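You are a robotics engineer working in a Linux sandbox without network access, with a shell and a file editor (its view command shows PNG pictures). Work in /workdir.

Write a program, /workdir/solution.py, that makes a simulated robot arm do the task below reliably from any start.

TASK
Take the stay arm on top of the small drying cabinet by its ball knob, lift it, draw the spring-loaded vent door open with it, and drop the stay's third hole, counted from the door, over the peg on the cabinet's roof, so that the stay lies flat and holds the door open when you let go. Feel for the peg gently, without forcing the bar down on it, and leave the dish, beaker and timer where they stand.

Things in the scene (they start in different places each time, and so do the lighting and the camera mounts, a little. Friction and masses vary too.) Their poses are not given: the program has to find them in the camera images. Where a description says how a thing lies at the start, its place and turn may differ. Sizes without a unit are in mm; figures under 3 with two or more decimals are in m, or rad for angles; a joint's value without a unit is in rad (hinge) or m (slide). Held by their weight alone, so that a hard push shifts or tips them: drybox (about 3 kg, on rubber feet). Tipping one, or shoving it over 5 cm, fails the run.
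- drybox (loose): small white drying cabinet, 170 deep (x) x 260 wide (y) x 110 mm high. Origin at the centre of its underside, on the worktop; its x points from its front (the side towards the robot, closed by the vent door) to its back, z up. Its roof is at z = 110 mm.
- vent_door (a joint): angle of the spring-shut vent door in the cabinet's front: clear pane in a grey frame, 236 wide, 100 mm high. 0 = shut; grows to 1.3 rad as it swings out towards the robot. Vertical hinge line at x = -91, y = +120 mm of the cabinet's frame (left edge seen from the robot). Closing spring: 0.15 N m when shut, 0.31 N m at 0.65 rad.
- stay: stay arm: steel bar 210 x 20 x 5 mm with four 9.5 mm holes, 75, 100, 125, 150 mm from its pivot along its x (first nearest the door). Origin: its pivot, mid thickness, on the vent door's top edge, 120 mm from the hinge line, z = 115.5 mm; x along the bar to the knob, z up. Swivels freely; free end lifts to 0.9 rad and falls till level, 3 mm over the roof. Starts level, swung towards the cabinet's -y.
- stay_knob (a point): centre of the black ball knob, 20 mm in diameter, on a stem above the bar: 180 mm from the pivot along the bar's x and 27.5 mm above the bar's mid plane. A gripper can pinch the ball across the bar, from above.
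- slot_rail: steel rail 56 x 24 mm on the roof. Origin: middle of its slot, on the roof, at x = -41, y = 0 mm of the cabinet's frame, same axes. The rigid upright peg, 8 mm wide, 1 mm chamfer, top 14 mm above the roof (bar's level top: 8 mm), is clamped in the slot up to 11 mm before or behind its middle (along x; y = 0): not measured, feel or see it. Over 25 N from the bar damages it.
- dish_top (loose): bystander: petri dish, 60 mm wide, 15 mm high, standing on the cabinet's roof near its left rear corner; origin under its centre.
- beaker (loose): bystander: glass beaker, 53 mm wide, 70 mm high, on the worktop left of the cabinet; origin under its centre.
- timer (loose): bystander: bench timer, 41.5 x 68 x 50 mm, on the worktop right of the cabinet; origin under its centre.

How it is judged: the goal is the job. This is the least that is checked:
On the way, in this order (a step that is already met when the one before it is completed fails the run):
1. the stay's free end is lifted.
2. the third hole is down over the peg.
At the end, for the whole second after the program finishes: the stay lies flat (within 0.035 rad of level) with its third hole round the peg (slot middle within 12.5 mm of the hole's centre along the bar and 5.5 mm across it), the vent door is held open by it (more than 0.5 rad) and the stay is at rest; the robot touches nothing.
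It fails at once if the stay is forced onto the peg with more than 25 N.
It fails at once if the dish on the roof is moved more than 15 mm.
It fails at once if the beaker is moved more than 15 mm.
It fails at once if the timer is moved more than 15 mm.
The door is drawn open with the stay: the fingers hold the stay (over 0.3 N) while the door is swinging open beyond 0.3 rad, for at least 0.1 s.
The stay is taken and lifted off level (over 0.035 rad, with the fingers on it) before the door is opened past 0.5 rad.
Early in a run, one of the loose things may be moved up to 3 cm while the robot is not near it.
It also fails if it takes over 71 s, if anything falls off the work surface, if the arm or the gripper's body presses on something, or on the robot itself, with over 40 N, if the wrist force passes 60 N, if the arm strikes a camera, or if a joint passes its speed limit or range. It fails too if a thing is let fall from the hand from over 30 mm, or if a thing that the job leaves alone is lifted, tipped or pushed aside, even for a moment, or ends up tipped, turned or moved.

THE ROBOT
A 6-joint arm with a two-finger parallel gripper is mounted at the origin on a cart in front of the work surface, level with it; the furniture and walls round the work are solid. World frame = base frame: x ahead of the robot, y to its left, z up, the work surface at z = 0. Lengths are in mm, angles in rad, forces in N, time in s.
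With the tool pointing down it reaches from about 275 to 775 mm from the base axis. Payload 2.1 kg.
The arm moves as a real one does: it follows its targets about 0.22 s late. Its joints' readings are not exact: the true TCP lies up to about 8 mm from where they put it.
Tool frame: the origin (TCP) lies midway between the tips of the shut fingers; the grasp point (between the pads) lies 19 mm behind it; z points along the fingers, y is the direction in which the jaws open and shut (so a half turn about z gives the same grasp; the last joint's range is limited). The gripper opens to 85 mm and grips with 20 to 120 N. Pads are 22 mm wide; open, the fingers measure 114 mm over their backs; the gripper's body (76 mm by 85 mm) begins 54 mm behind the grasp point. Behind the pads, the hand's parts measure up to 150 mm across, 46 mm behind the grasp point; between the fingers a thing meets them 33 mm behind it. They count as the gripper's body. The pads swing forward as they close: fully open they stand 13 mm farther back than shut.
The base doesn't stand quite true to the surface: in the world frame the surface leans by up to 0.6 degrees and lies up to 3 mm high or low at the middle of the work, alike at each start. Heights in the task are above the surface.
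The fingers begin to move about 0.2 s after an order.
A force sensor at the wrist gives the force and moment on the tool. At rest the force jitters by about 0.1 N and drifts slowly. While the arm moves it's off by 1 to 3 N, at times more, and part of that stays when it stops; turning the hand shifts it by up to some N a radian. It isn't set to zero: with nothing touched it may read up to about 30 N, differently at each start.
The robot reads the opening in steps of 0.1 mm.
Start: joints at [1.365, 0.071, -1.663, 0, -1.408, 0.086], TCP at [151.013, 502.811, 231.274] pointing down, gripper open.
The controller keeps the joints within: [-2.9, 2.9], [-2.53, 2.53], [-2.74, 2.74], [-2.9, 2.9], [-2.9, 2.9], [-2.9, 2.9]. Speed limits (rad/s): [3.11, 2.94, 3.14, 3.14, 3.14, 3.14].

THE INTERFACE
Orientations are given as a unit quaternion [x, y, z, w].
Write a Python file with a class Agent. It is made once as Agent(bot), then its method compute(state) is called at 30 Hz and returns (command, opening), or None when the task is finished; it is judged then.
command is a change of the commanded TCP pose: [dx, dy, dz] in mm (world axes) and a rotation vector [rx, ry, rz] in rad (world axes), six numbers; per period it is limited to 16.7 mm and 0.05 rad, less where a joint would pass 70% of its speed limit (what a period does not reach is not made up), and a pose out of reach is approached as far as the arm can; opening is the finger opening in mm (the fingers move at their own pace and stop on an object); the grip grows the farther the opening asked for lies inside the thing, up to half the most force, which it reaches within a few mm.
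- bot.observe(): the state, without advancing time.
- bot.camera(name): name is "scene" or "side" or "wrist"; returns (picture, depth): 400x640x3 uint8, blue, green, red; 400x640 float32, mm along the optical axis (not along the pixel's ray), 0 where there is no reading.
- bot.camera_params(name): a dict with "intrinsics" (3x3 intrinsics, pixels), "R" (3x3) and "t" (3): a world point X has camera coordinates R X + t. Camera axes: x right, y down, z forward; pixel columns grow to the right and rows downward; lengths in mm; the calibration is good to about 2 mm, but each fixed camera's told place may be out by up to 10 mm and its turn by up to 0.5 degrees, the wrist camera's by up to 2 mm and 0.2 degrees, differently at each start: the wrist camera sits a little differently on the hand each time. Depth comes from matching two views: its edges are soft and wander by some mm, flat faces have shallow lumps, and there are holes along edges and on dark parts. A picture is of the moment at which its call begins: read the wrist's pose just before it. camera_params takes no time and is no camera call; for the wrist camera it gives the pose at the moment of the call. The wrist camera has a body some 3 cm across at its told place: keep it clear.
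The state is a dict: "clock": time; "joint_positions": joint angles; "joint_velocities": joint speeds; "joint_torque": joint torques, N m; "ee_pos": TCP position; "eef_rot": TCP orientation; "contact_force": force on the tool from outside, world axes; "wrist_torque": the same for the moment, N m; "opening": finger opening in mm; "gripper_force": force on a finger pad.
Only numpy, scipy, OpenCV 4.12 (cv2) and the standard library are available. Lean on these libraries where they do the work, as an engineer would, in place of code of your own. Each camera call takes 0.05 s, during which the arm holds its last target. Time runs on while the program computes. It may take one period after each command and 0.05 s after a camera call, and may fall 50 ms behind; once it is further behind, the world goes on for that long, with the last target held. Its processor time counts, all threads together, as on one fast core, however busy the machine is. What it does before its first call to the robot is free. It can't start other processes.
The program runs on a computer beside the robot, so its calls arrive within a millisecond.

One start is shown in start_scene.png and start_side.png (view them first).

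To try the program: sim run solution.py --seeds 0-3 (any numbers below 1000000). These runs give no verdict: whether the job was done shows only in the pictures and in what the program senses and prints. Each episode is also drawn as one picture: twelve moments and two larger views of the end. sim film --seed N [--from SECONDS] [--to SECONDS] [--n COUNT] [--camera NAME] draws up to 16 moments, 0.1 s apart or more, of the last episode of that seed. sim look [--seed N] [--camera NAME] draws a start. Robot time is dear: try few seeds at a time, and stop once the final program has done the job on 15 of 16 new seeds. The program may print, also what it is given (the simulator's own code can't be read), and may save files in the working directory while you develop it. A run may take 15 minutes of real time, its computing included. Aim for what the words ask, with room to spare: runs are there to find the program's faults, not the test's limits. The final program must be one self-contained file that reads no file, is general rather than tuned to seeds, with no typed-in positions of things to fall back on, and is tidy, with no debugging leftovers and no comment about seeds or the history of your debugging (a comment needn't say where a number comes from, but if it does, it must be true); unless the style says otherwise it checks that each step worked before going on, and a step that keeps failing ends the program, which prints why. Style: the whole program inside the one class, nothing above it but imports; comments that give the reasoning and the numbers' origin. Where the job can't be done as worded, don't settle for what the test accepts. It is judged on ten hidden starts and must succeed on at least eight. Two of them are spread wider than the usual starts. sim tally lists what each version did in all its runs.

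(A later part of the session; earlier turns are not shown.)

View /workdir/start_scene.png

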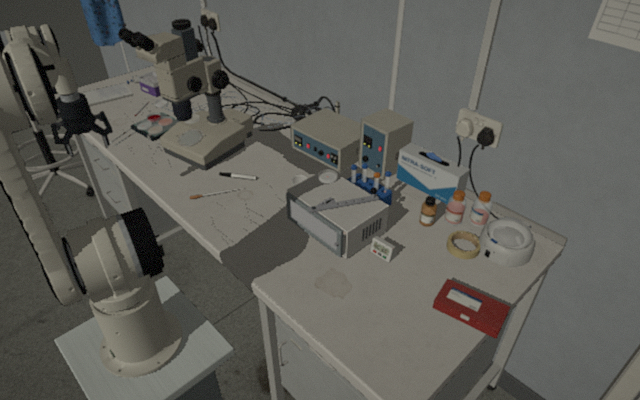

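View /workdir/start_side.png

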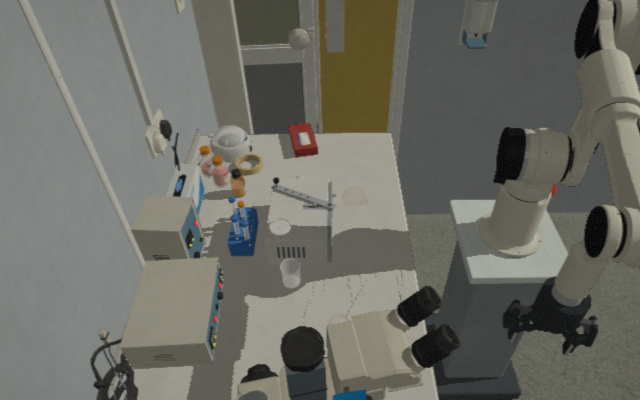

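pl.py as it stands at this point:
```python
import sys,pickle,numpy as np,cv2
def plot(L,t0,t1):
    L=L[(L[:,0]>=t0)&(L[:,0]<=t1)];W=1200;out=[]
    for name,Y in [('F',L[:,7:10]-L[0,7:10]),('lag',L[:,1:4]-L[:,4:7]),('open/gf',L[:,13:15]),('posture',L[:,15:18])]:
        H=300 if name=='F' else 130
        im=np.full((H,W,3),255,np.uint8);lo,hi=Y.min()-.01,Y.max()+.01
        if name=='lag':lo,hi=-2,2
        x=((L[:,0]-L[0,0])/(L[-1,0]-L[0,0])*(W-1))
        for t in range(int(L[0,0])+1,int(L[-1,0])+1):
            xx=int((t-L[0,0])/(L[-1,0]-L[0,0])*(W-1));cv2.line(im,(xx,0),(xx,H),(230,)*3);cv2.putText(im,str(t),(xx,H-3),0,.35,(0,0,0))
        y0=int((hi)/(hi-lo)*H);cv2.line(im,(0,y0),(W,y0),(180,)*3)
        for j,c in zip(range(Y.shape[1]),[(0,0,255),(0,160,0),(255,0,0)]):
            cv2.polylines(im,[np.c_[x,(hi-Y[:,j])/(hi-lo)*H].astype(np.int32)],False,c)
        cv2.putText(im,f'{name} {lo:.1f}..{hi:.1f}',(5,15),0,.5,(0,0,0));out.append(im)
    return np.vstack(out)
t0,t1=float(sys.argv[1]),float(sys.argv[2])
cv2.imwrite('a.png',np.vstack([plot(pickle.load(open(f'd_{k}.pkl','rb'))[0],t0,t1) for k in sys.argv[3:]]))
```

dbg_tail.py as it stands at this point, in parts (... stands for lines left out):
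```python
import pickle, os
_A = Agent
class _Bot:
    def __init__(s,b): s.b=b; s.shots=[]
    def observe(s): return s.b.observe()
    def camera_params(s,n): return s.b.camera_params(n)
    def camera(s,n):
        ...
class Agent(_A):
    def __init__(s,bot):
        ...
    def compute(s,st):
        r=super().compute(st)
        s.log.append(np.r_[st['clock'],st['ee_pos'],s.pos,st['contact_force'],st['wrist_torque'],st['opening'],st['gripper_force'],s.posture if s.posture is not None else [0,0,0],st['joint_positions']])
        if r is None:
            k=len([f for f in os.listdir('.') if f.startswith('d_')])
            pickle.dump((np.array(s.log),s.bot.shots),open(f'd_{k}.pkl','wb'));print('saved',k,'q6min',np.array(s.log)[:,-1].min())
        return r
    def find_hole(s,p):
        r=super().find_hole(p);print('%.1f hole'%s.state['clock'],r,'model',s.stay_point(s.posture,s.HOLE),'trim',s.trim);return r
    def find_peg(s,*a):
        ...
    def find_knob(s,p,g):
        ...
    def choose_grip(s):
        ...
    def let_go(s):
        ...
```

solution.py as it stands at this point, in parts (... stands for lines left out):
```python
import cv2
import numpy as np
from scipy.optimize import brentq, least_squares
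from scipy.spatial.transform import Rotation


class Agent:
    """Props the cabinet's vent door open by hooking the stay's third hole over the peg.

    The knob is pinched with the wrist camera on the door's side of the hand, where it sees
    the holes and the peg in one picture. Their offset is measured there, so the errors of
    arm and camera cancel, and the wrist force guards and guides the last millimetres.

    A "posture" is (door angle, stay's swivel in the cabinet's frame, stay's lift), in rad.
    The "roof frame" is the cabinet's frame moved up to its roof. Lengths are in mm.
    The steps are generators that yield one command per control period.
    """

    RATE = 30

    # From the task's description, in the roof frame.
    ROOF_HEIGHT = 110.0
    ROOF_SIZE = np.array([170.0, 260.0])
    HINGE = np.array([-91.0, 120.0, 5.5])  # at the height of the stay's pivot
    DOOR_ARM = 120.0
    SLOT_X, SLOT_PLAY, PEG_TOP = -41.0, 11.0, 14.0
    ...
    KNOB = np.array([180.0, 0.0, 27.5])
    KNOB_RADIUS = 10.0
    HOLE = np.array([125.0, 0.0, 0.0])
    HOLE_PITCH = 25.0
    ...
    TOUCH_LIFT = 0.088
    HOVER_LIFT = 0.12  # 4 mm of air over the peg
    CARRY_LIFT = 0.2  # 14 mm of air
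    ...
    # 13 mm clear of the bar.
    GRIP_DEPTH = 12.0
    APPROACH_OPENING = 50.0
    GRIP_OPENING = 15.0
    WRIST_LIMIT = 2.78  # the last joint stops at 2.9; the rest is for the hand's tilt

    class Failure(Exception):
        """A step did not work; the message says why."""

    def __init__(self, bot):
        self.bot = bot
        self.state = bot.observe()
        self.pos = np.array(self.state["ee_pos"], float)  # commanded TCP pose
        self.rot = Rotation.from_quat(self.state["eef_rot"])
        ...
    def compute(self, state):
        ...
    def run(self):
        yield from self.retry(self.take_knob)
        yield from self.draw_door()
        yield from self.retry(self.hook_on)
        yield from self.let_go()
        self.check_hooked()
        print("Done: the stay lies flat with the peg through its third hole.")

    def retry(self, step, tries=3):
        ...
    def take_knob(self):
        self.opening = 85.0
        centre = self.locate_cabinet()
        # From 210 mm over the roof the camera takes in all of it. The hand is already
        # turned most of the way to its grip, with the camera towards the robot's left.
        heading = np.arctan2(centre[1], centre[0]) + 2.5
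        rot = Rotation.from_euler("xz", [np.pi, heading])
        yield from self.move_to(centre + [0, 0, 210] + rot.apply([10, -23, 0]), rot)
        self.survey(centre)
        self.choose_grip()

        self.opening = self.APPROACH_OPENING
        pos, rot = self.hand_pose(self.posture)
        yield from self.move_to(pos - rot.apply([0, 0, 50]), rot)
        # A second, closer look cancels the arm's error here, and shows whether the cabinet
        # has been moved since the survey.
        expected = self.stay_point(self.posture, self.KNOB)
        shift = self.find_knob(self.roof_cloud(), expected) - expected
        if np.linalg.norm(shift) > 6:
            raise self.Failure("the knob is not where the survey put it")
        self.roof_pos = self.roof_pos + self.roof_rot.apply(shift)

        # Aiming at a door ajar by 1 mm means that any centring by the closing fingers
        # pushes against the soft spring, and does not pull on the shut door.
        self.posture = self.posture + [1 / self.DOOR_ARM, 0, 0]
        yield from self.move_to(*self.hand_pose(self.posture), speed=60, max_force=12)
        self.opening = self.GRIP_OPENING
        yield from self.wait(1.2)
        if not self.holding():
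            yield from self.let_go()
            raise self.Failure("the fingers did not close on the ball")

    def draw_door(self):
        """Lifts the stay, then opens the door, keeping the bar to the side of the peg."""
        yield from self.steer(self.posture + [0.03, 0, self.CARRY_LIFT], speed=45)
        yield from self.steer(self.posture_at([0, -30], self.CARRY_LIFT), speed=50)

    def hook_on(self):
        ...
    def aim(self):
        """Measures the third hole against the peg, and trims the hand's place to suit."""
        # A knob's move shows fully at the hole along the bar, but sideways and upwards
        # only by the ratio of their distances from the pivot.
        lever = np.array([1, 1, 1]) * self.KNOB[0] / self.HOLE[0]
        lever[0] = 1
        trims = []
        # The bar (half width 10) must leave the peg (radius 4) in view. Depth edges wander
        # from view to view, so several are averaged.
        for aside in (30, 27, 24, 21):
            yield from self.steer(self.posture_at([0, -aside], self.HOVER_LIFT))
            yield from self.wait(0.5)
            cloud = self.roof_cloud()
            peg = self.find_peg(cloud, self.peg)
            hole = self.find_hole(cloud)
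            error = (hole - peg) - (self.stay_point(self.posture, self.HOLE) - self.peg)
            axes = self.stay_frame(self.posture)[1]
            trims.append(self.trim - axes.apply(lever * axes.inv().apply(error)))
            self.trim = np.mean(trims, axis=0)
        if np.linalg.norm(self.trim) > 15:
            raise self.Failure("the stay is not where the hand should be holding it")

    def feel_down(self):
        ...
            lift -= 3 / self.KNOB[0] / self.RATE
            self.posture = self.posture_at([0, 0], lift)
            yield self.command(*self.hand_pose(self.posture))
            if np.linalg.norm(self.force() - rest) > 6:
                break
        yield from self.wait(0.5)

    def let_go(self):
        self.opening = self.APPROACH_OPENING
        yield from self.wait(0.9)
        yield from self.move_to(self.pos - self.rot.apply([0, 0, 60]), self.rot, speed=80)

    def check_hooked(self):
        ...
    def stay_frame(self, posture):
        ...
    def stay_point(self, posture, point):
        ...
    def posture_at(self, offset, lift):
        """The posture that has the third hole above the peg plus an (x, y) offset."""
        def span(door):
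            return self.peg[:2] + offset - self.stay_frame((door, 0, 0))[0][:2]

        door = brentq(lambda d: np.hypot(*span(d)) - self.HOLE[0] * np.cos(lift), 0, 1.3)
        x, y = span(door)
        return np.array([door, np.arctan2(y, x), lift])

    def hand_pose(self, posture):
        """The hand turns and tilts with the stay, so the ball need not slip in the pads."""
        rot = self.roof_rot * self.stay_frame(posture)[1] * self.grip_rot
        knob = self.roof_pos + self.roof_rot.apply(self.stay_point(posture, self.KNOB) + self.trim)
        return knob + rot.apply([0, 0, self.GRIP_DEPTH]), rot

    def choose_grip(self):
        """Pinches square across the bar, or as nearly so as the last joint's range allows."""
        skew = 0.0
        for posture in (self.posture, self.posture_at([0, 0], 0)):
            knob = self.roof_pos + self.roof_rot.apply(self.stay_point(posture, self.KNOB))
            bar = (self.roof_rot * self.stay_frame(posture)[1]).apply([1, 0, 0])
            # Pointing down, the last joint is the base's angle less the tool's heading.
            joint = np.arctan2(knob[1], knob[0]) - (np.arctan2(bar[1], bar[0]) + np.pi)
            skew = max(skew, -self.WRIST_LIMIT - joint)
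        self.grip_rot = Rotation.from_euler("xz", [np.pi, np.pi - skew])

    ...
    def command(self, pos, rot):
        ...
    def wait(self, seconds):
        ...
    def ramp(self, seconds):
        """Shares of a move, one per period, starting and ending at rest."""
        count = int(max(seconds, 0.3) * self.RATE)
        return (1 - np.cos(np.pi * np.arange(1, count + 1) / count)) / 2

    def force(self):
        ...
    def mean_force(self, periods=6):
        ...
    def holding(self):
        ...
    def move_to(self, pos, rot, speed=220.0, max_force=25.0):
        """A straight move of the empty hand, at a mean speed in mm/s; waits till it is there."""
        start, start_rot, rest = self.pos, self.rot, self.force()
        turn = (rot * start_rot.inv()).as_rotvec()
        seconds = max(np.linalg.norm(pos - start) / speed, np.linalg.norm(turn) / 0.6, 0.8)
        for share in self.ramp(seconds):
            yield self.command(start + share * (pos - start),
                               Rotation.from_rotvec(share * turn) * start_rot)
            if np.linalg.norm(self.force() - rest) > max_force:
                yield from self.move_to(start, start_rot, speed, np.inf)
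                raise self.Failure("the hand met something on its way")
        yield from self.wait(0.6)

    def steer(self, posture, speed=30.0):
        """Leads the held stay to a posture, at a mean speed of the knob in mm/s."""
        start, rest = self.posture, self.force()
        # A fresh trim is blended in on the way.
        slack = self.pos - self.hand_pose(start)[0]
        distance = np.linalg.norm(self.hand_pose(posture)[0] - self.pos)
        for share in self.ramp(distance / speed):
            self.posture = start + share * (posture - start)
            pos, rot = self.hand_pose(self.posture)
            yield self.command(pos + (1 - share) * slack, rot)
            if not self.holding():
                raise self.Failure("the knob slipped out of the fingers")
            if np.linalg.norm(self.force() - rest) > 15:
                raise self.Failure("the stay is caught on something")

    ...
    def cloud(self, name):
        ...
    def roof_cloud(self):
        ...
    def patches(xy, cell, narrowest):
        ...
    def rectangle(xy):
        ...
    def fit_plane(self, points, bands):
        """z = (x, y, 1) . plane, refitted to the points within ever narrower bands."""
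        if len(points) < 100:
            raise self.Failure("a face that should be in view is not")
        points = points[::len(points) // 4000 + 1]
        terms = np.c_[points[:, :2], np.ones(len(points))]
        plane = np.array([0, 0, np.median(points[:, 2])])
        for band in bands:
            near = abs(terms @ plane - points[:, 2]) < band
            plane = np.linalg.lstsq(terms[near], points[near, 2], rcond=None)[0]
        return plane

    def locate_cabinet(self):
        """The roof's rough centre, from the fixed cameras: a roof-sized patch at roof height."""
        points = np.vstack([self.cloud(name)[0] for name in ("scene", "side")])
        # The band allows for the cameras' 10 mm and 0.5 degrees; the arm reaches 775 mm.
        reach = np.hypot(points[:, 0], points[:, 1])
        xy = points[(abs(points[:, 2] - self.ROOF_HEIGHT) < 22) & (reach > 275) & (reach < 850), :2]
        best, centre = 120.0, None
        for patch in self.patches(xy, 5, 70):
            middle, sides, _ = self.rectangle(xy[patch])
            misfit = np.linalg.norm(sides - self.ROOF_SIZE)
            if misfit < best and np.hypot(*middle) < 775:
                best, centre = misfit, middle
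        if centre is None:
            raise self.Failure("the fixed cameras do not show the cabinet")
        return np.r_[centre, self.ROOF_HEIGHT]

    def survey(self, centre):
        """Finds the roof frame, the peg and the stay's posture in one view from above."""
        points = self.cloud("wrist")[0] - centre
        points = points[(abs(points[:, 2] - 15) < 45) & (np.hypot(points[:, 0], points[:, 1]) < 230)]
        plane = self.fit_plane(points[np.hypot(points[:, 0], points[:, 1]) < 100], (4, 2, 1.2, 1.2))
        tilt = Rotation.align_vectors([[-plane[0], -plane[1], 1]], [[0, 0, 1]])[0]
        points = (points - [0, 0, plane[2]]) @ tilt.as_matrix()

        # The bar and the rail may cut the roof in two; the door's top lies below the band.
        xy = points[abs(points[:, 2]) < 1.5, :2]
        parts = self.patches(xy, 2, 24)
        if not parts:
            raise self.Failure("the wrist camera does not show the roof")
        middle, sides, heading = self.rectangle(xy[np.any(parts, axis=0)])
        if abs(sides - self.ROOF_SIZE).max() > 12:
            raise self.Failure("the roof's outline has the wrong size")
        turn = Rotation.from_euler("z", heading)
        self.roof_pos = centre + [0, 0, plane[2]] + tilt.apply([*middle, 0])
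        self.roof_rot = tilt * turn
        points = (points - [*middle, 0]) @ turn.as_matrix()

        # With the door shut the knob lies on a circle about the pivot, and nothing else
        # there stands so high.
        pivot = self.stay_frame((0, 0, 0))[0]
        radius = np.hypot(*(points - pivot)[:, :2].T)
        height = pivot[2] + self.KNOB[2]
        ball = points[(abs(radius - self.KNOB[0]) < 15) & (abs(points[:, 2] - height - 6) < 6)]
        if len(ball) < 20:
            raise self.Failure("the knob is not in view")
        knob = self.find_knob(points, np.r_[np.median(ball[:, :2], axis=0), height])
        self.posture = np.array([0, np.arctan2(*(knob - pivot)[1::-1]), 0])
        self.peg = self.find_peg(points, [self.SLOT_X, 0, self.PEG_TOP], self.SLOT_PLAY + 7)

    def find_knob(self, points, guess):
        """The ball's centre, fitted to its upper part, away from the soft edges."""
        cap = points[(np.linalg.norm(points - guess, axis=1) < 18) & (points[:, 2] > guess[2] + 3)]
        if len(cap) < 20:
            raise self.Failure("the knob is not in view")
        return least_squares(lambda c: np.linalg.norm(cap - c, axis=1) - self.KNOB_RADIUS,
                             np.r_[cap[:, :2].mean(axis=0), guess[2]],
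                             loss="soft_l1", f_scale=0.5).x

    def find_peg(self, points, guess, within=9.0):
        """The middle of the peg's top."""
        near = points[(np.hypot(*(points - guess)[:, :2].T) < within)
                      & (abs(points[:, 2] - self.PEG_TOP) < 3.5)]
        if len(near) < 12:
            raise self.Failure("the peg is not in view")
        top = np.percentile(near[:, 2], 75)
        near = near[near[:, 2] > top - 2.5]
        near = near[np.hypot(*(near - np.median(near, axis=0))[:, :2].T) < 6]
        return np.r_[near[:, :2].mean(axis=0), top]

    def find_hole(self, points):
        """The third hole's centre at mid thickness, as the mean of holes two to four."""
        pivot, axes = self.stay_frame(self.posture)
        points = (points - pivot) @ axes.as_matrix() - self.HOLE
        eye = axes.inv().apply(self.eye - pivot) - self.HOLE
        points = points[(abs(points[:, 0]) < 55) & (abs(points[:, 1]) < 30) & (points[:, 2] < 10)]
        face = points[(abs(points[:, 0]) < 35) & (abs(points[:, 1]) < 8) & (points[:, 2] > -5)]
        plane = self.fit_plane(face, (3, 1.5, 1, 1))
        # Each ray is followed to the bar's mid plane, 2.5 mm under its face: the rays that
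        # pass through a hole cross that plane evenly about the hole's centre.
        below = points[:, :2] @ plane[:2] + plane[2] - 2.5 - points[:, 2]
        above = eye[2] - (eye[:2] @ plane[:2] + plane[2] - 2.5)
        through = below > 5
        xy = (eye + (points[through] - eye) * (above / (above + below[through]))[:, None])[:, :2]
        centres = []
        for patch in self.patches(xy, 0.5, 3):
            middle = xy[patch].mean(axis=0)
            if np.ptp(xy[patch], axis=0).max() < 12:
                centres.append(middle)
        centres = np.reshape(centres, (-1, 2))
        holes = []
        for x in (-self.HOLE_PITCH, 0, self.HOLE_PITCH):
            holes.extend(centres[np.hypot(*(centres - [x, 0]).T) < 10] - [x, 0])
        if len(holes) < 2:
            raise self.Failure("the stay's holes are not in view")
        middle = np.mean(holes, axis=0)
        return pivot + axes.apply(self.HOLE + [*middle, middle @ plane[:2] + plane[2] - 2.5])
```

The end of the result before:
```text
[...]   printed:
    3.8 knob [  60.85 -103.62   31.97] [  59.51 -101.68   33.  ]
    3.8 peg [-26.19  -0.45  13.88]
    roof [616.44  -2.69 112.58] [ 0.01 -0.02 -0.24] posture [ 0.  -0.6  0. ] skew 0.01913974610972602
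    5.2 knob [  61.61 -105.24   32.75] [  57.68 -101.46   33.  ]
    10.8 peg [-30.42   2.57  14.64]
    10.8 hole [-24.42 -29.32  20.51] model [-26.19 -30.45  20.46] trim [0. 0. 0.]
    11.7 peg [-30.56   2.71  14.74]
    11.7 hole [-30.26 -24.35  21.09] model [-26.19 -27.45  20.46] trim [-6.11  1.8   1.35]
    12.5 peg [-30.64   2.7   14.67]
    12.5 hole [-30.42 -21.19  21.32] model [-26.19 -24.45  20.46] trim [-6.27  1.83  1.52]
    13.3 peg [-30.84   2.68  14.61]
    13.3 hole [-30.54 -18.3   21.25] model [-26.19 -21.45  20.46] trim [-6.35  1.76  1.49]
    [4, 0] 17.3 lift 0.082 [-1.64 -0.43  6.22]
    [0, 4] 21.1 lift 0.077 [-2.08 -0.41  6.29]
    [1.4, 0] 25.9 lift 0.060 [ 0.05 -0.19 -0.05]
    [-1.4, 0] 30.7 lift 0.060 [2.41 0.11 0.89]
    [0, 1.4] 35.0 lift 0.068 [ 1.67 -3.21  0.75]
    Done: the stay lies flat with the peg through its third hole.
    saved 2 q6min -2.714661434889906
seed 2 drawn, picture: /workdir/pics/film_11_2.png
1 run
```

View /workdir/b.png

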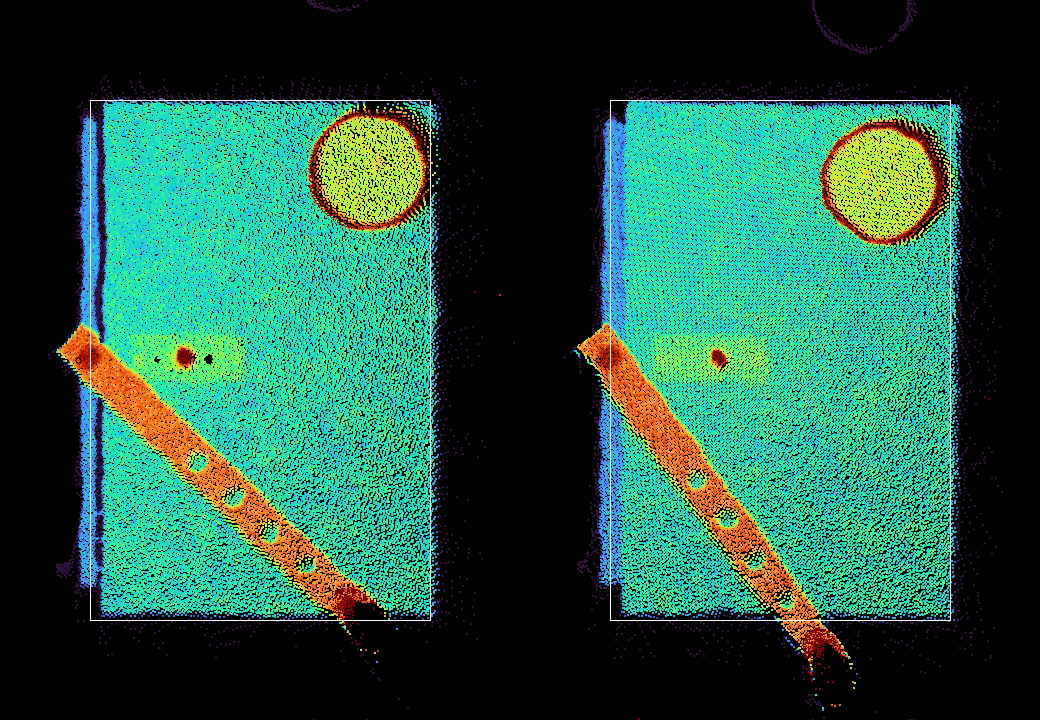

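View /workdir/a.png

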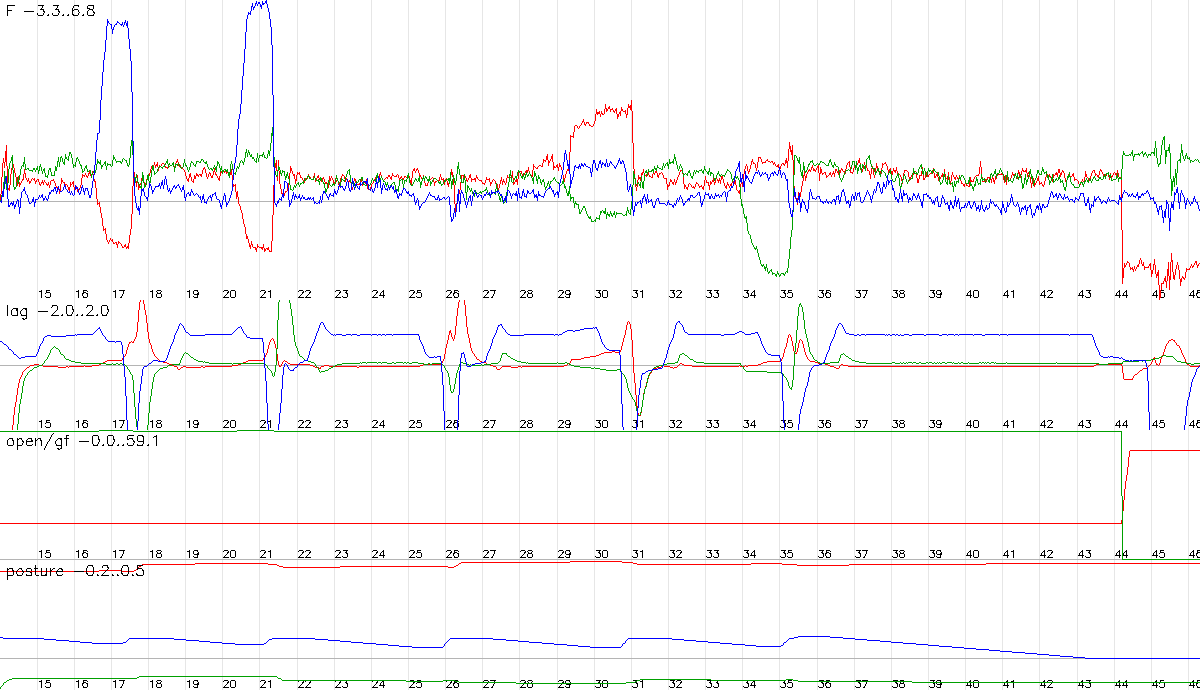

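```bash
cd /workdir; cat > solution.py <<'E'
import itertools

import cv2
import numpy as np
from scipy.optimize import brentq, least_squares
from scipy.spatial.transform import Rotation


class Agent:
    """Props the cabinet's vent door open by hooking the stay's third hole over the peg.

    The knob is pinched with the wrist camera on the door's side of the hand, where it sees
    the holes and the peg in one picture. Their offset is measured there, so the errors of
    arm and camera cancel, and the wrist force guards and guides the way down. Only depth is
    used: the hand's shadow falls across the roof and spoils the colours.

    A "posture" is (door angle, stay's swivel in the cabinet's frame, stay's lift), in rad.
    The "roof frame" is the cabinet's frame moved up to its roof. Lengths are in mm.
    The steps are generators that yield one command per control period.
    """

    RATE = 30

    # From the task's description; places are in the roof frame.
    ROOF_HEIGHT = 110.0
    ROOF_SIZE = np.array([170.0, 260.0])
    HINGE = np.array([-91.0, 120.0, 5.5])  # at the height of the stay's pivot
    DOOR_ARM = 120.0
    SLOT_X, SLOT_PLAY, PEG_TOP = -41.0, 11.0, 14.0
    # From the task's description; places are in the stay's frame.
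    KNOB = np.array([180.0, 0.0, 27.5])
    KNOB_RADIUS = 10.0
    HOLE = np.array([125.0, 0.0, 0.0])
    HOLE_PITCH = 25.0
    HALF_THICKNESS = 2.5

    # The bar's underside, 3 mm over the roof when level, meets the peg's top at a lift of
    # 11 / 125 = 0.088.
    CARRY_LIFT = 0.2  # 14 mm of air over the peg
    HOVER_LIFT = 0.11  # nearly 3 mm of air
    ENTERED_LIFT = 0.06  # the peg is 3.5 mm in, well past its chamfer
    LEVEL_LIFT = 0.025  # inside the 0.035 that counts as flat
    # The ball's centre sits this far behind the fingertips: well on the pads, with the tips
    # 13 mm clear of the bar.
    GRIP_DEPTH = 12.0
    APPROACH_OPENING = 50.0  # 15 mm of room on each side of the ball
    GRIP_OPENING = 15.0  # 5 mm inside the ball, which gives a grip of about 60 N
    WRIST_LIMIT = 2.78  # the last joint stops at 2.9; the rest is for the hand's tilt
    # Creeping, the force reading wanders by about 0.5 N. The held bar meets the peg with
    # about 6 N/mm, so the arm's 0.22 s of lag at 2 mm/s adds under 3 N to this; the peg
    # bears 180 / 125 of the sum, some 8 N of the 25 N it can take.
    TOUCH_FORCE = 2.5
    LAST_TRY = 54.0  # s; leaves time to lower the stay and let go within the 71 s

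    class Failure(Exception):
        """A step did not work; the message says why."""

    def __init__(self, bot):
        self.bot = bot
        self.state = bot.observe()
        self.pos = np.array(self.state["ee_pos"], float)  # commanded TCP pose
        self.rot = Rotation.from_quat(self.state["eef_rot"])
        self.opening = 85.0
        self.centre = None  # where to look for the roof, in the world
        self.roof_pos = self.roof_rot = None  # the roof frame
        self.peg = None  # the middle of its top, in the roof frame
        self.posture = None  # the one that the hand is commanded to hold
        self.grip_rot = None  # the hand's turn in the stay's frame
        self.trim = np.zeros(3)  # measured correction of the hand's place, in roof axes
        # Turns of the hand for the survey, most of the way to the grip's half turn. A repeated
        # survey takes the other one, so that a finger cannot hide the same spot again.
        self.survey_turns = itertools.cycle((2.5, 2.1))
        self.script = self.run()

    def compute(self, state):
        self.state = state
        try:
            return next(self.script), self.opening
        except StopIteration:
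            return None
        except self.Failure as why:
            print(f"Giving up: {why}.")
            return None

    # ---------------------------------------------------------------- the job

    def run(self):
        yield from self.retry(self.locate_cabinet)
        yield from self.retry(self.take_knob)
        parked = self.posture
        try:
            yield from self.draw_door()
            yield from self.retry(self.aim)
            yield from self.feel_for_peg()
            yield from self.retry(self.check_hooked)
        except self.Failure as why:
            print(f"The stay is not hooked on: {why}.")
            yield from self.put_back(parked)
            raise
        yield from self.let_go()
        yield from self.retry(self.check_hooked)
        print("Done: the stay lies flat with the peg through its third hole.")

    def retry(self, step, tries=3):
        for left in reversed(range(tries)):
            try:
                return (yield from step())
            except self.Failure as why:
                if not left:
                    raise
                print(f"Trying again: {why}.")

    def locate_cabinet(self):
        """The roof's rough centre, from the fixed cameras: a roof-sized patch at roof height."""
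        yield from self.wait(0.1)
        points = np.vstack([self.cloud(name)[0] for name in ("scene", "side")])
        # The band allows for the cameras' 10 mm and 0.5 degrees. The arm reaches from 275 to
        # 775 mm, and the roof may stick out beyond that.
        reach = np.hypot(points[:, 0], points[:, 1])
        level = abs(points[:, 2] - self.ROOF_HEIGHT) < 22
        xy = points[level & (reach > 275) & (reach < 850), :2]
        best = 120.0  # the two views' errors blur the outline by some tens of mm
        for patch in self.patches(xy, cell=5, narrowest=70):
            middle, sides, _ = self.rectangle(xy[patch])
            misfit = np.linalg.norm(sides - self.ROOF_SIZE)
            if misfit < best and np.hypot(*middle) < 775:
                best, self.centre = misfit, np.r_[middle, self.ROOF_HEIGHT]
        if self.centre is None:
            raise self.Failure("the fixed cameras do not show the cabinet")

    def take_knob(self):
        # With the TCP 230 mm over the roof the camera takes in all of it, even if the cabinet
        # has been moved by 30 mm. The camera sits 23 mm along the tool's y.
        self.opening = 85.0
        heading = np.arctan2(self.centre[1], self.centre[0]) + next(self.survey_turns)
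        rot = Rotation.from_euler("xz", [np.pi, heading])
        yield from self.move_to(self.centre + rot.apply([0, -23, -230]), rot)
        self.survey()
        self.choose_grip()

        self.opening = self.APPROACH_OPENING
        pos, rot = self.hand_pose(self.posture)
        yield from self.move_to(pos - rot.apply([0, 0, 50]), rot)
        # A closer look cancels the arm's error here, a few mm; more than that means that the
        # cabinet has been moved since the survey.
        expected = self.stay_point(self.posture, self.KNOB)
        shift = self.find_knob(self.roof_cloud()[0], expected) - expected
        if np.linalg.norm(shift) > 7:
            raise self.Failure("the knob is not where the survey put it")
        self.roof_pos = self.roof_pos + self.roof_rot.apply(shift)

        # Aiming as if the door were ajar by 1 mm means that the closing fingers, centring
        # the ball, push against the soft spring and do not pull on the shut door.
        self.posture = self.posture + [1 / self.DOOR_ARM, 0, 0]
        yield from self.move_to(*self.hand_pose(self.posture), speed=50, max_force=12)
        self.opening = self.GRIP_OPENING
        yield from self.wait(1.0)
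        if not self.holding():
            yield from self.let_go()
            raise self.Failure("the fingers did not close on the ball")

    def draw_door(self):
        """Lifts the stay, then opens the door, keeping the bar to the side of the peg."""
        # Easing the door open a little keeps the rising knob from pulling on its stop.
        yield from self.steer(self.posture + [0.03, 0, self.CARRY_LIFT], speed=35)
        yield from self.steer(self.posture_at([0, -30], self.CARRY_LIFT), speed=45)

    def aim(self):
        """Measures the third hole against the peg, and trims the hand's place to suit."""
        # A move of the knob shows fully at the hole along the bar, but sideways and upwards
        # only by the ratio of their distances from the pivot.
        ratio = self.KNOB[0] / self.HOLE[0]
        lever = np.array([1, ratio, ratio])
        trims = []
        # The bar (half width 10) must leave the peg (radius 4) in view. Depth edges wander
        # from view to view, so several are averaged.
        for aside in (30, 27, 24, 21):
            yield from self.steer(self.posture_at([0, -aside], self.HOVER_LIFT))
            yield from self.wait(0.5)
            points, eye = self.roof_cloud()
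            seen = self.find_hole(points, eye) - self.find_peg(points, self.peg)
            error = seen - (self.stay_point(self.posture, self.HOLE) - self.peg)
            axes = self.stay_frame(self.posture)[1]
            trims.append(self.trim - axes.apply(lever * axes.inv().apply(error)))
            self.trim = np.mean(trims, axis=0)
        if np.ptp(trims, axis=0).max() > 3:
            raise self.Failure("the views of hole and peg disagree")

    def feel_for_peg(self):
        """Lowers the hole where the peg was seen and, failing that, on a ring around it."""
        # The play (0.75 mm) and the chamfer (1 mm) take up about 1.5 mm, so six more touches
        # 2.4 mm out find a peg that is up to 3 mm off.
        ring = [2.4 * np.array([np.cos(a), np.sin(a)]) for a in np.arange(6) * np.pi / 3]
        for offset in [np.zeros(2)] + ring:
            if self.state["clock"] > self.LAST_TRY:
                break
            yield from self.steer(self.posture_at(offset, self.HOVER_LIFT))
            offset = yield from self.lower(offset)
            if self.posture[2] < self.LEVEL_LIFT:
                return
            yield from self.steer(self.posture_at(offset, self.HOVER_LIFT))
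        raise self.Failure("the hole did not go over the peg")

    def lower(self, offset):
        """Lowers the stay until the peg's top or the level stop bears it, giving way sideways.

        Returns the hole's (x, y) offset from the peg's seen place at the end.
        """
        yield from self.wait(0.5)
        rest = yield from self.mean_force()
        lift, borne = self.posture[2], 0
        # A touch on the chamfer eases as the hand gives way; one that lasts 0.6 s is a stop.
        while lift > -self.LEVEL_LIFT and borne < 0.6 * self.RATE:
            push = self.roof_rot.inv().apply(self.force() - rest)
            sideways = np.hypot(*push[:2])
            if sideways > 1:
                # 0.4 mm/s per N against 6 N/mm settles in 0.4 s, slower than the arm's lag.
                offset = offset + 0.4 * push[:2] * (1 - 1 / sideways) / self.RATE
            if push[2] > self.TOUCH_FORCE or sideways > 2 * self.TOUCH_FORCE:
                borne += 1
            else:
                borne = 0
                speed = 4.0 if self.LEVEL_LIFT < lift < self.ENTERED_LIFT else 2.0
                lift -= speed / self.KNOB[0] / self.RATE
            self.posture = self.posture_at(offset, lift)
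            yield self.command(*self.hand_pose(self.posture))
            self.check_grip()
        return offset

    def check_hooked(self):
        """The peg must stand in the third hole, as far proud of it as of a level bar."""
        yield from self.wait(0.3)
        points, eye = self.roof_cloud()
        hole = self.find_hole(points, eye)
        peg = self.find_peg(points, hole)
        if np.hypot(*(peg - hole)[:2]) > 3:
            raise self.Failure("the peg is not in the third hole")
        if abs(peg[2] - hole[2] - (self.PEG_TOP - self.HINGE[2])) > self.LEVEL_LIFT * self.HOLE[0]:
            raise self.Failure("the stay does not lie flat")

    def put_back(self, parked):
        """Leads the door shut and lays the stay down, as letting go would slam them."""
        if self.holding():
            yield from self.steer(np.r_[self.posture[:2], self.CARRY_LIFT])
            self.trim = np.zeros(3)
            yield from self.steer(parked + [0.03, 0, self.CARRY_LIFT], speed=45)
            yield from self.steer(parked)
            yield from self.wait(0.3)
        yield from self.let_go()

    def let_go(self):
        self.opening = self.APPROACH_OPENING
        yield from self.wait(0.8)
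        if self.state["opening"] < self.APPROACH_OPENING - 10:
            raise self.Failure("the fingers did not open")
        yield from self.move_to(self.pos - self.rot.apply([0, 0, 50]), self.rot, speed=60)

    # ---------------------------------------------------------------- the linkage

    def stay_frame(self, posture):
        """The stay's pivot and axes in the roof frame."""
        door, swivel, lift = posture
        pivot = self.HINGE - self.DOOR_ARM * np.array([np.sin(door), np.cos(door), 0])
        return pivot, Rotation.from_euler("yz", [-lift, swivel])

    def stay_point(self, posture, point):
        pivot, axes = self.stay_frame(posture)
        return pivot + axes.apply(point)

    def posture_at(self, offset, lift):
        """The posture that has the third hole above the peg plus an (x, y) offset."""
        def span(door):
            pivot = self.HINGE[:2] - self.DOOR_ARM * np.array([np.sin(door), np.cos(door)])
            return self.peg[:2] + offset - pivot

        door = brentq(lambda d: np.hypot(*span(d)) - self.HOLE[0] * np.cos(lift), 0, 1.3)
        x, y = span(door)
        return np.array([door, np.arctan2(y, x), lift])

    def hand_pose(self, posture):
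        """The hand turns and tilts with the stay, so the ball need not slip in the pads."""
        rot = self.roof_rot * self.stay_frame(posture)[1] * self.grip_rot
        knob = self.roof_pos + self.roof_rot.apply(self.stay_point(posture, self.KNOB) + self.trim)
        return knob + rot.apply([0, 0, self.GRIP_DEPTH]), rot

    def choose_grip(self):
        """Pinches square across the bar, or as nearly so as the last joint's range allows."""
        skew = 0.0
        for posture in (self.posture, self.posture_at([0, 0], 0)):
            knob = self.roof_pos + self.roof_rot.apply(self.stay_point(posture, self.KNOB))
            bar = (self.roof_rot * self.stay_frame(posture)[1]).apply([1, 0, 0])
            # Pointing down, the last joint's angle is the base's less the heading of the
            # tool's x, which is the camera's side and is to face the door.
            joint = np.arctan2(knob[1], knob[0]) - (np.arctan2(bar[1], bar[0]) + np.pi)
            skew = max(skew, -self.WRIST_LIMIT - joint)
        self.grip_rot = Rotation.from_euler("xz", [np.pi, np.pi - skew])

    # ---------------------------------------------------------------- moving

    def command(self, pos, rot):
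        step = np.r_[pos - self.pos, (rot * self.rot.inv()).as_rotvec()]
        self.pos, self.rot = pos, rot
        return step

    def wait(self, seconds):
        for _ in range(round(seconds * self.RATE)):
            yield np.zeros(6)

    def ramp(self, seconds):
        """Shares of a move, one per period, starting and ending at rest."""
        count = int(max(seconds, 0.3) * self.RATE)
        return (1 - np.cos(np.pi * np.arange(1, count + 1) / count)) / 2

    def force(self):
        return np.array(self.state["contact_force"], float)

    def mean_force(self, periods=6):
        total = np.zeros(3)
        for _ in range(periods):
            yield np.zeros(6)
            total += self.force()
        return total / periods

    def holding(self):
        on_ball = abs(self.state["opening"] - 2 * self.KNOB_RADIUS) < 4
        return on_ball and self.state["gripper_force"] > 5

    def check_grip(self):
        if not self.holding():
            raise self.Failure("the knob slipped out of the fingers")

    def move_to(self, pos, rot, speed=220.0, max_force=25.0):
        """A straight move of the empty hand, at a mean speed in mm/s; waits till it is there."""
        start, start_rot, rest = self.pos, self.rot, self.force()
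        turn = (rot * start_rot.inv()).as_rotvec()
        # At their peaks 220 mm/s and 0.6 rad/s stay within the limits of one period.
        seconds = max(np.linalg.norm(pos - start) / speed, np.linalg.norm(turn) / 0.6, 0.8)
        for share in self.ramp(seconds):
            yield self.command(start + share * (pos - start),
                               Rotation.from_rotvec(share * turn) * start_rot)
            if np.linalg.norm(self.force() - rest) > max_force:
                yield from self.move_to(start, start_rot, speed, np.inf)
                raise self.Failure("the hand met something on its way")
        yield from self.wait(0.6)
        # What the controller cuts off a command is not made up, so the record is set right.
        reached = np.array(self.state["ee_pos"], float)
        reached_rot = Rotation.from_quat(self.state["eef_rot"])
        if np.linalg.norm(reached - pos) > 3 or (reached_rot * rot.inv()).magnitude() > 0.02:
            self.pos, self.rot = reached, reached_rot
            raise self.Failure("the hand fell short of its goal")

    def steer(self, posture, speed=30.0):
        """Leads the held stay to a posture, at a mean speed of the hand in mm/s."""
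        start, rest = self.posture, self.force()
        slack = self.pos - self.hand_pose(start)[0]  # a fresh trim is blended in on the way
        distance = np.linalg.norm(self.hand_pose(posture)[0] - self.pos)
        for share in self.ramp(distance / speed):
            self.posture = start + share * (posture - start)
            pos, rot = self.hand_pose(self.posture)
            yield self.command(pos + (1 - share) * slack, rot)
            self.check_grip()
            # The door's spring takes about 3 N, and moving upsets the reading by as much.
            if np.linalg.norm(self.force() - rest) > 14:
                raise self.Failure("the stay is caught on something")

    # ---------------------------------------------------------------- seeing

    def cloud(self, name):
        """A camera's depth readings as world points, and the camera's place."""
        params = self.bot.camera_params(name)
        depth = self.bot.camera(name)[1]
        K, R, t = (np.asarray(params[key], float) for key in ("intrinsics", "R", "t"))
        v, u = np.nonzero(depth > 0)
        z = depth[v, u]
        points = np.c_[(u - K[0, 2]) / K[0, 0] * z, (v - K[1, 2]) / K[1, 1] * z, z]
        return (points - t) @ R, -t @ R

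    def roof_cloud(self):
        """The wrist camera's points and place in the roof frame."""
        points, eye = self.cloud("wrist")
        axes = self.roof_rot.as_matrix()
        return (points - self.roof_pos) @ axes, (eye - self.roof_pos) @ axes

    @staticmethod
    def patches(xy, cell, narrowest):
        """Masks of the connected patches among points, without what is narrower than given."""
        if not len(xy):
            return []
        size = int(narrowest / cell) | 1
        index = ((xy - xy.min(axis=0)) / cell).astype(int) + size + 2
        grid = np.zeros(index.max(axis=0) + size + 3, np.uint8)
        grid[tuple(index.T)] = 1
        grid = cv2.morphologyEx(grid, cv2.MORPH_CLOSE, np.ones((3, 3), np.uint8))
        grid = cv2.morphologyEx(grid, cv2.MORPH_OPEN,
                                cv2.getStructuringElement(cv2.MORPH_ELLIPSE, (size, size)))
        count, labels = cv2.connectedComponents(grid)
        masks = (labels[tuple(index.T)] == label for label in range(1, count))
        return [mask for mask in masks if mask.any()]

    @staticmethod
    def rectangle(xy):
        """Centre, (short, long) sides, and the short side's heading away from the robot."""
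        centre, sides, degrees = cv2.minAreaRect(xy.astype(np.float32))
        heading = np.radians(degrees) + (np.pi / 2 if sides[0] > sides[1] else 0)
        return np.array(centre), np.sort(sides), (heading + np.pi / 2) % np.pi - np.pi / 2

    def fit_plane(self, points, bands):
        """z = (x, y, 1) . plane, refitted to the points within ever narrower bands."""
        if len(points) < 100:
            raise self.Failure("a face that should be in view is not")
        points = points[::len(points) // 4000 + 1]
        terms = np.c_[points[:, :2], np.ones(len(points))]
        plane = np.array([0, 0, np.median(points[:, 2])])
        for band in bands:
            near = abs(terms @ plane - points[:, 2]) < band
            plane = np.linalg.lstsq(terms[near], points[near, 2], rcond=None)[0]
        return plane

    def survey(self):
        """Finds the roof frame, the peg and the stay's posture in one view from above."""
        points = self.cloud("wrist")[0] - self.centre
        # From below the roof to above the knob, and a margin round the roof's corners (155 mm).
        points = points[(abs(points[:, 2] - 15) < 45) & (np.hypot(*points[:, :2].T) < 230)]
        plane = self.fit_plane(points[np.hypot(*points[:, :2].T) < 100], (4, 2, 1.2, 1.2))
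        tilt = Rotation.align_vectors([[-plane[0], -plane[1], 1]], [[0, 0, 1]])[0]
        points = (points - [0, 0, plane[2]]) @ tilt.as_matrix()

        # The band is three times the depth's scatter. The bar may cut the roof in two; a
        # part counts if it comes within the roof's half length of the middle.
        xy = points[abs(points[:, 2]) < 1.5, :2]
        parts = [part for part in self.patches(xy, cell=2, narrowest=24)
                 if np.hypot(*xy[part].T).min() < self.ROOF_SIZE[1] / 2]
        if not parts:
            raise self.Failure("the wrist camera does not show the roof")
        middle, sides, heading = self.rectangle(xy[np.any(parts, axis=0)])
        # The door's top is nearly flush with the roof and may add some 9 mm to the outline's
        # front, so the frame is set from the rear edge. Soft edges trim every side alike.
        surplus = sides - self.ROOF_SIZE
        turn = Rotation.from_euler("z", heading)
        origin = np.r_[middle, 0]
        whole = -12 < surplus[0] < 18 and abs(surplus[1]) < 10
        if whole:
            origin += turn.apply([(surplus[0] - surplus[1]) / 2, 0, 0])
        self.roof_pos = self.centre + [0, 0, plane[2]] + tilt.apply(origin)
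        self.roof_rot = tilt * turn
        self.centre = self.roof_pos  # another survey, if needed, is then better centred
        if not whole:
            raise self.Failure("the roof's outline has the wrong size")
        points = (points - origin) @ turn.as_matrix()

        # With the door shut the knob lies on an arc about the pivot, on the -y side, and
        # nothing else there stands so high.
        pivot = self.stay_frame((0, 0, 0))[0]
        height = pivot[2] + self.KNOB[2]
        on_arc = (abs(np.hypot(*(points - pivot)[:, :2].T) - self.KNOB[0]) < 15) & (points[:, 1] < 0)
        ball = points[on_arc & (points[:, 2] > height) & (points[:, 2] < height + 12)]
        if len(ball) < 20:
            raise self.Failure("the knob is not in view")
        x, y, _ = self.find_knob(points, np.r_[np.median(ball[:, :2], axis=0), height]) - pivot
        self.posture = np.array([0, np.arctan2(y, x), 0])
        self.peg = self.find_peg(points, [self.SLOT_X, 0, self.PEG_TOP], self.SLOT_PLAY + 7)

    def find_knob(self, points, guess):
        """The ball's centre, fitted to its upper part, away from the soft edges."""
        cap = points[(np.linalg.norm(points - guess, axis=1) < 18) & (points[:, 2] > guess[2] + 3)]
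        if len(cap) < 20:
            raise self.Failure("the knob is not in view")
        return least_squares(lambda c: np.linalg.norm(cap - c, axis=1) - self.KNOB_RADIUS,
                             np.r_[cap[:, :2].mean(axis=0), guess[2]],
                             loss="soft_l1", f_scale=0.5).x

    def find_peg(self, points, guess, within=9.0):
        """The middle of the peg's top; the height band leaves out a level bar (8 mm)."""
        near = points[(np.hypot(*(points - guess)[:, :2].T) < within)
                      & (abs(points[:, 2] - self.PEG_TOP) < 3.5)]
        if len(near):
            # Strays, such as the soft edge of the lifted bar, lie beyond the peg's radius.
            near = near[np.hypot(*(near - np.median(near, axis=0))[:, :2].T) < 6]
        if len(near) < 12:
            raise self.Failure("the peg is not in view")
        top = np.percentile(near[:, 2], 75)
        return np.r_[near[near[:, 2] > top - 2.5, :2].mean(axis=0), top]

    def find_hole(self, points, eye):
        """The third hole's centre at mid thickness, from those of holes two to four in view."""
        # Work in the stay's axes about the hole's expected place.
        axes = self.stay_frame(self.posture)[1]
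        expected = self.stay_point(self.posture, self.HOLE)
        points, eye = (points - expected) @ axes.as_matrix(), axes.inv().apply(eye - expected)
        points = points[(abs(points[:, 0]) < 55) & (abs(points[:, 1]) < 30) & (points[:, 2] < 10)]
        face = points[(abs(points[:, 0]) < 35) & (abs(points[:, 1]) < 8) & (points[:, 2] > -5)]
        plane = self.fit_plane(face, (3, 1.5, 1, 1)) - [0, 0, self.HALF_THICKNESS]

        # A ray has gone through a hole if it ends nearer the roof than the bar's face. Such
        # rays cross the bar's mid plane evenly about the hole's centre, however they slant.
        below = points[:, :2] @ plane[:2] + plane[2] - points[:, 2]
        above = eye[2] - eye[:2] @ plane[:2] - plane[2]
        through = below > (expected[2] - self.HALF_THICKNESS) / 2
        xy = (eye + (points[through] - eye) * (above / (above + below[through]))[:, None])[:, :2]
        holes = []
        for patch in self.patches(xy, cell=0.5, narrowest=3):
            middle = xy[patch].mean(axis=0)
            index = round(middle[0] / self.HOLE_PITCH)
            middle[0] -= index * self.HOLE_PITCH
            if abs(index) <= 1 and np.hypot(*middle) < 10 and np.ptp(xy[patch], axis=0).max() < 12:
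                holes.append(middle)
        if len(holes) < 2:
            raise self.Failure("the stay's holes are not in view")
        middle = np.mean(holes, axis=0)
        return expected + axes.apply([*middle, middle @ plane[:2] + plane[2]])
E
python3 - <<'E'
s=open('dbg_tail.py').read()
s=s.replace("def find_hole(s,p):","def find_hole(s,*p):").replace("super().find_hole(p)","super().find_hole(*p)")
s=s[:s.index("    def let_go")]+'''    def lower(s,o):
        r=yield from super().lower(o);print('%.1f lowered'%s.state['clock'],o,r,'lift %.3f'%s.posture[2]);return r
'''
open('dbg_tail.py','w').write(s)
E
cat solution.py dbg_tail.py > dbg.py; sim run dbg.py --seeds 3-6; python3 pl.py 14 99 3 4
```

View /workdir/a.png

```text
seed 3: ran (31.3 s)
  peaks (forces smoothed over 0.04 s; joint_speed as a share of its limit): {'wrist_N': 4.08, 'joint_speed': 0.41}
  printed:
    4.1 knob [  20.26 -140.94   31.77] [  18.68 -136.41   33.  ]
    4.1 peg [-38.89  -0.86  13.93]
    roof [573.81 -81.16 113.59] [-0.   -0.02  0.06] posture [ 0.  -0.9  0. ] skew 0.37935085189751394
    5.7 knob [  20.33 -142.39   32.24] [  20.53 -141.28   33.  ]
    12.3 hole [-37.86 -30.65  19.15] model [-38.89 -30.86  19.22] trim [0. 0. 0.]
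    12.3 peg [-39.63   0.26  14.65]
    13.1 hole [-39.52 -26.87  19.66] model [-38.89 -27.86  19.22] trim [-1.79  1.    1.23]
    13.1 peg [-39.81   0.55  14.55]
    14.0 hole [-39.76 -23.54  19.77] model [-38.89 -24.86  19.22] trim [-1.91  1.27  1.37]
    14.0 peg [-39.69   0.47  14.66]
    14.8 hole [-39.69 -20.5   19.82] model [-38.89 -21.86  19.22] trim [-1.89  1.28  1.45]
    14.8 peg [-39.61   0.73  14.62]
    27.1 lowered [0. 0.] [0. 0.] lift -0.025
    27.4 hole [-39.7    0.39   4.29] model [-38.89  -0.86   2.35] trim [-1.86  1.36  1.48]
    27.4 peg [-39.65   0.71  14.32]
    29.9 hole [-38.3    0.36   5.47] model [-38.89  -0.86   2.35] trim [-1.86  1.36  1.48]
    29.9 peg [-39.83   0.96  14.39]
    Done: the stay lies flat with the peg through its third hole.
    saved 3 q6min -2.705601846919318
seed 4: ran (30.47 s)
  peaks (forces smoothed over 0.04 s; joint_speed as a share of its limit): {'wrist_N': 4.21, 'joint_speed': 0.46}
  printed:
    3.6 knob [  46.66 -116.17   32.11] [  44.17 -113.37   33.  ]
    3.6 peg [-40.78   0.07  14.  ]
    roof [517.46   9.76 109.58] [ 0.   -0.02 -0.24] posture [ 0.  -0.7  0. ] skew 0.0
    5.2 knob [  46.54 -117.56   32.84] [  46.56 -116.09   33.  ]
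    11.4 hole [-39.5  -29.67  19.11] model [-40.78 -29.93  19.22] trim [0. 0. 0.]
    11.4 peg [-41.09   0.2   14.43]
    12.2 hole [-40.94 -26.89  19.46] model [-40.78 -26.93  19.22] trim [-1.75 -0.42  0.84]
    12.2 peg [-41.12   0.4   14.55]
    13.1 hole [-41.25 -23.68  19.56] model [-40.78 -23.93  19.22] trim [-1.83 -0.23  1.07]
    13.1 peg [-41.11   0.73  14.51]
    13.9 hole [-41.09 -20.6   19.63] model [-40.78 -20.93  19.22] trim [-1.76 -0.03  1.15]
    13.9 peg [-41.12   0.91  14.32]
    26.2 lowered [0. 0.] [0. 0.] lift -0.025
    26.5 hole [-41.     0.68   4.16] model [-40.78   0.07   2.35] trim [-1.75  0.15  1.12]
    26.5 peg [-41.29   0.78  14.13]
    29.1 hole [-39.67   0.46   5.13] model [-40.78   0.07   2.35] trim [-1.75  0.15  1.12]
    29.1 peg [-41.23   0.72  14.1 ]
    Done: the stay lies flat with the peg through its third hole.
    saved 4 q6min -2.637849814326847
seed 5: ran (30.6 s)
  peaks (forces smoothed over 0.04 s; joint_speed as a share of its limit): {'wrist_N': 3.89, 'joint_speed': 0.45}
  printed:
    3.7 knob [  35.92 -127.83   31.74] [  33.84 -124.88   33.  ]
    3.7 peg [-31.86   0.49  13.5 ]
    roof [573.6   49.77 111.31] [ 0.01 -0.02 -0.13] posture [ 0.   -0.79  0.  ] skew 0.019142282441117153
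    5.2 knob [  37.35 -128.75   32.96] [  35.83 -127.73   33.  ]
    11.5 hole [-30.6  -29.25  19.03] model [-31.86 -29.51  19.22] trim [0. 0. 0.]
    11.5 peg [-34.13   0.09  14.01]
    12.4 hole [-33.92 -26.88  19.46] model [-31.86 -26.51  19.22] trim [-3.87 -1.42  1.15]
    12.4 peg [-34.     0.22  14.15]
    13.2 hole [-34.13 -23.86  19.77] model [-31.86 -23.51  19.22] trim [-3.92 -1.35  1.44]
    13.2 peg [-34.18   0.23  14.02]
    14.1 hole [-34.24 -20.77  19.68] model [-31.86 -20.51  19.22] trim [-3.93 -1.31  1.42]
    14.1 peg [-34.03   0.18  14.21]
    26.4 lowered [0. 0.] [0. 0.] lift -0.025
    26.7 hole [-34.31   0.19   4.08] model [-31.86   0.49   2.35] trim [-3.88 -1.32  1.51]
    26.7 peg [-34.75   0.18  14.04]
    29.2 hole [-32.91  -0.25   4.97] model [-31.86   0.49   2.35] trim [-3.88 -1.32  1.51]
    29.2 peg [-34.67   0.1   13.95]
    Done: the stay lies flat with the peg through its third hole.
    saved 5 q6min -2.7182876177381305
seed 6: ran (31.23 s)
  peaks (forces smoothed over 0.04 s; joint_speed as a share of its limit): {'wrist_N': 4.08, 'joint_speed': 0.45}
  printed:
    3.8 knob [  31.27 -132.31   32.14] [  28.72 -129.29   33.  ]
    3.8 peg [-40.21   0.03  14.14]
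    roof [513.01 -49.12 112.7 ] [ 0.   -0.02 -0.07] posture [ 0.   -0.82  0.  ] skew 0.20953751488561512
    5.4 knob [  30.51 -134.43   32.67] [  31.17 -132.2    33.  ]
    11.8 hole [-39.03 -29.1   19.24] model [-40.21 -29.97  19.22] trim [0. 0. 0.]
    11.8 peg [-40.27   1.46  14.56]
    12.7 hole [-40.03 -25.75  19.42] model [-40.21 -26.97  19.22] trim [-1.26  0.58  0.65]
    12.7 peg [-40.22   1.55  14.72]
    13.5 hole [-40.22 -22.6   19.58] model [-40.21 -23.97  19.22] trim [-1.35  0.78  0.94]
    13.5 peg [-40.37   1.43  14.55]
    14.3 hole [-40.37 -19.47  19.61] model [-40.21 -20.97  19.22] trim [-1.4   0.78  0.97]
    14.3 peg [-40.27   1.44  14.52]
    27.0 lowered [0. 0.] [0. 0.] lift -0.022
    27.3 hole [-40.54   1.53   4.36] model [-40.21   0.03   2.72] trim [-1.38  0.76  0.96]
    27.3 peg [-40.38   1.81  14.35]
    29.9 hole [-38.62   1.39   5.33] model [-40.21   0.03   2.72] trim [-1.38  0.76  0.96]
    29.9 peg [-40.23   2.02  14.13]
    Done: the stay lies flat with the peg through its third hole.
    saved 6 q6min -2.7028627511217
seed 3 drawn, picture: /workdir/pics/film_15_3.png
seed 4 drawn, picture: /workdir/pics/film_15_4.png
seed 5 drawn, picture: /workdir/pics/film_15_5.png
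seed 6 drawn, picture: /workdir/pics/film_15_6.png
4 run
```

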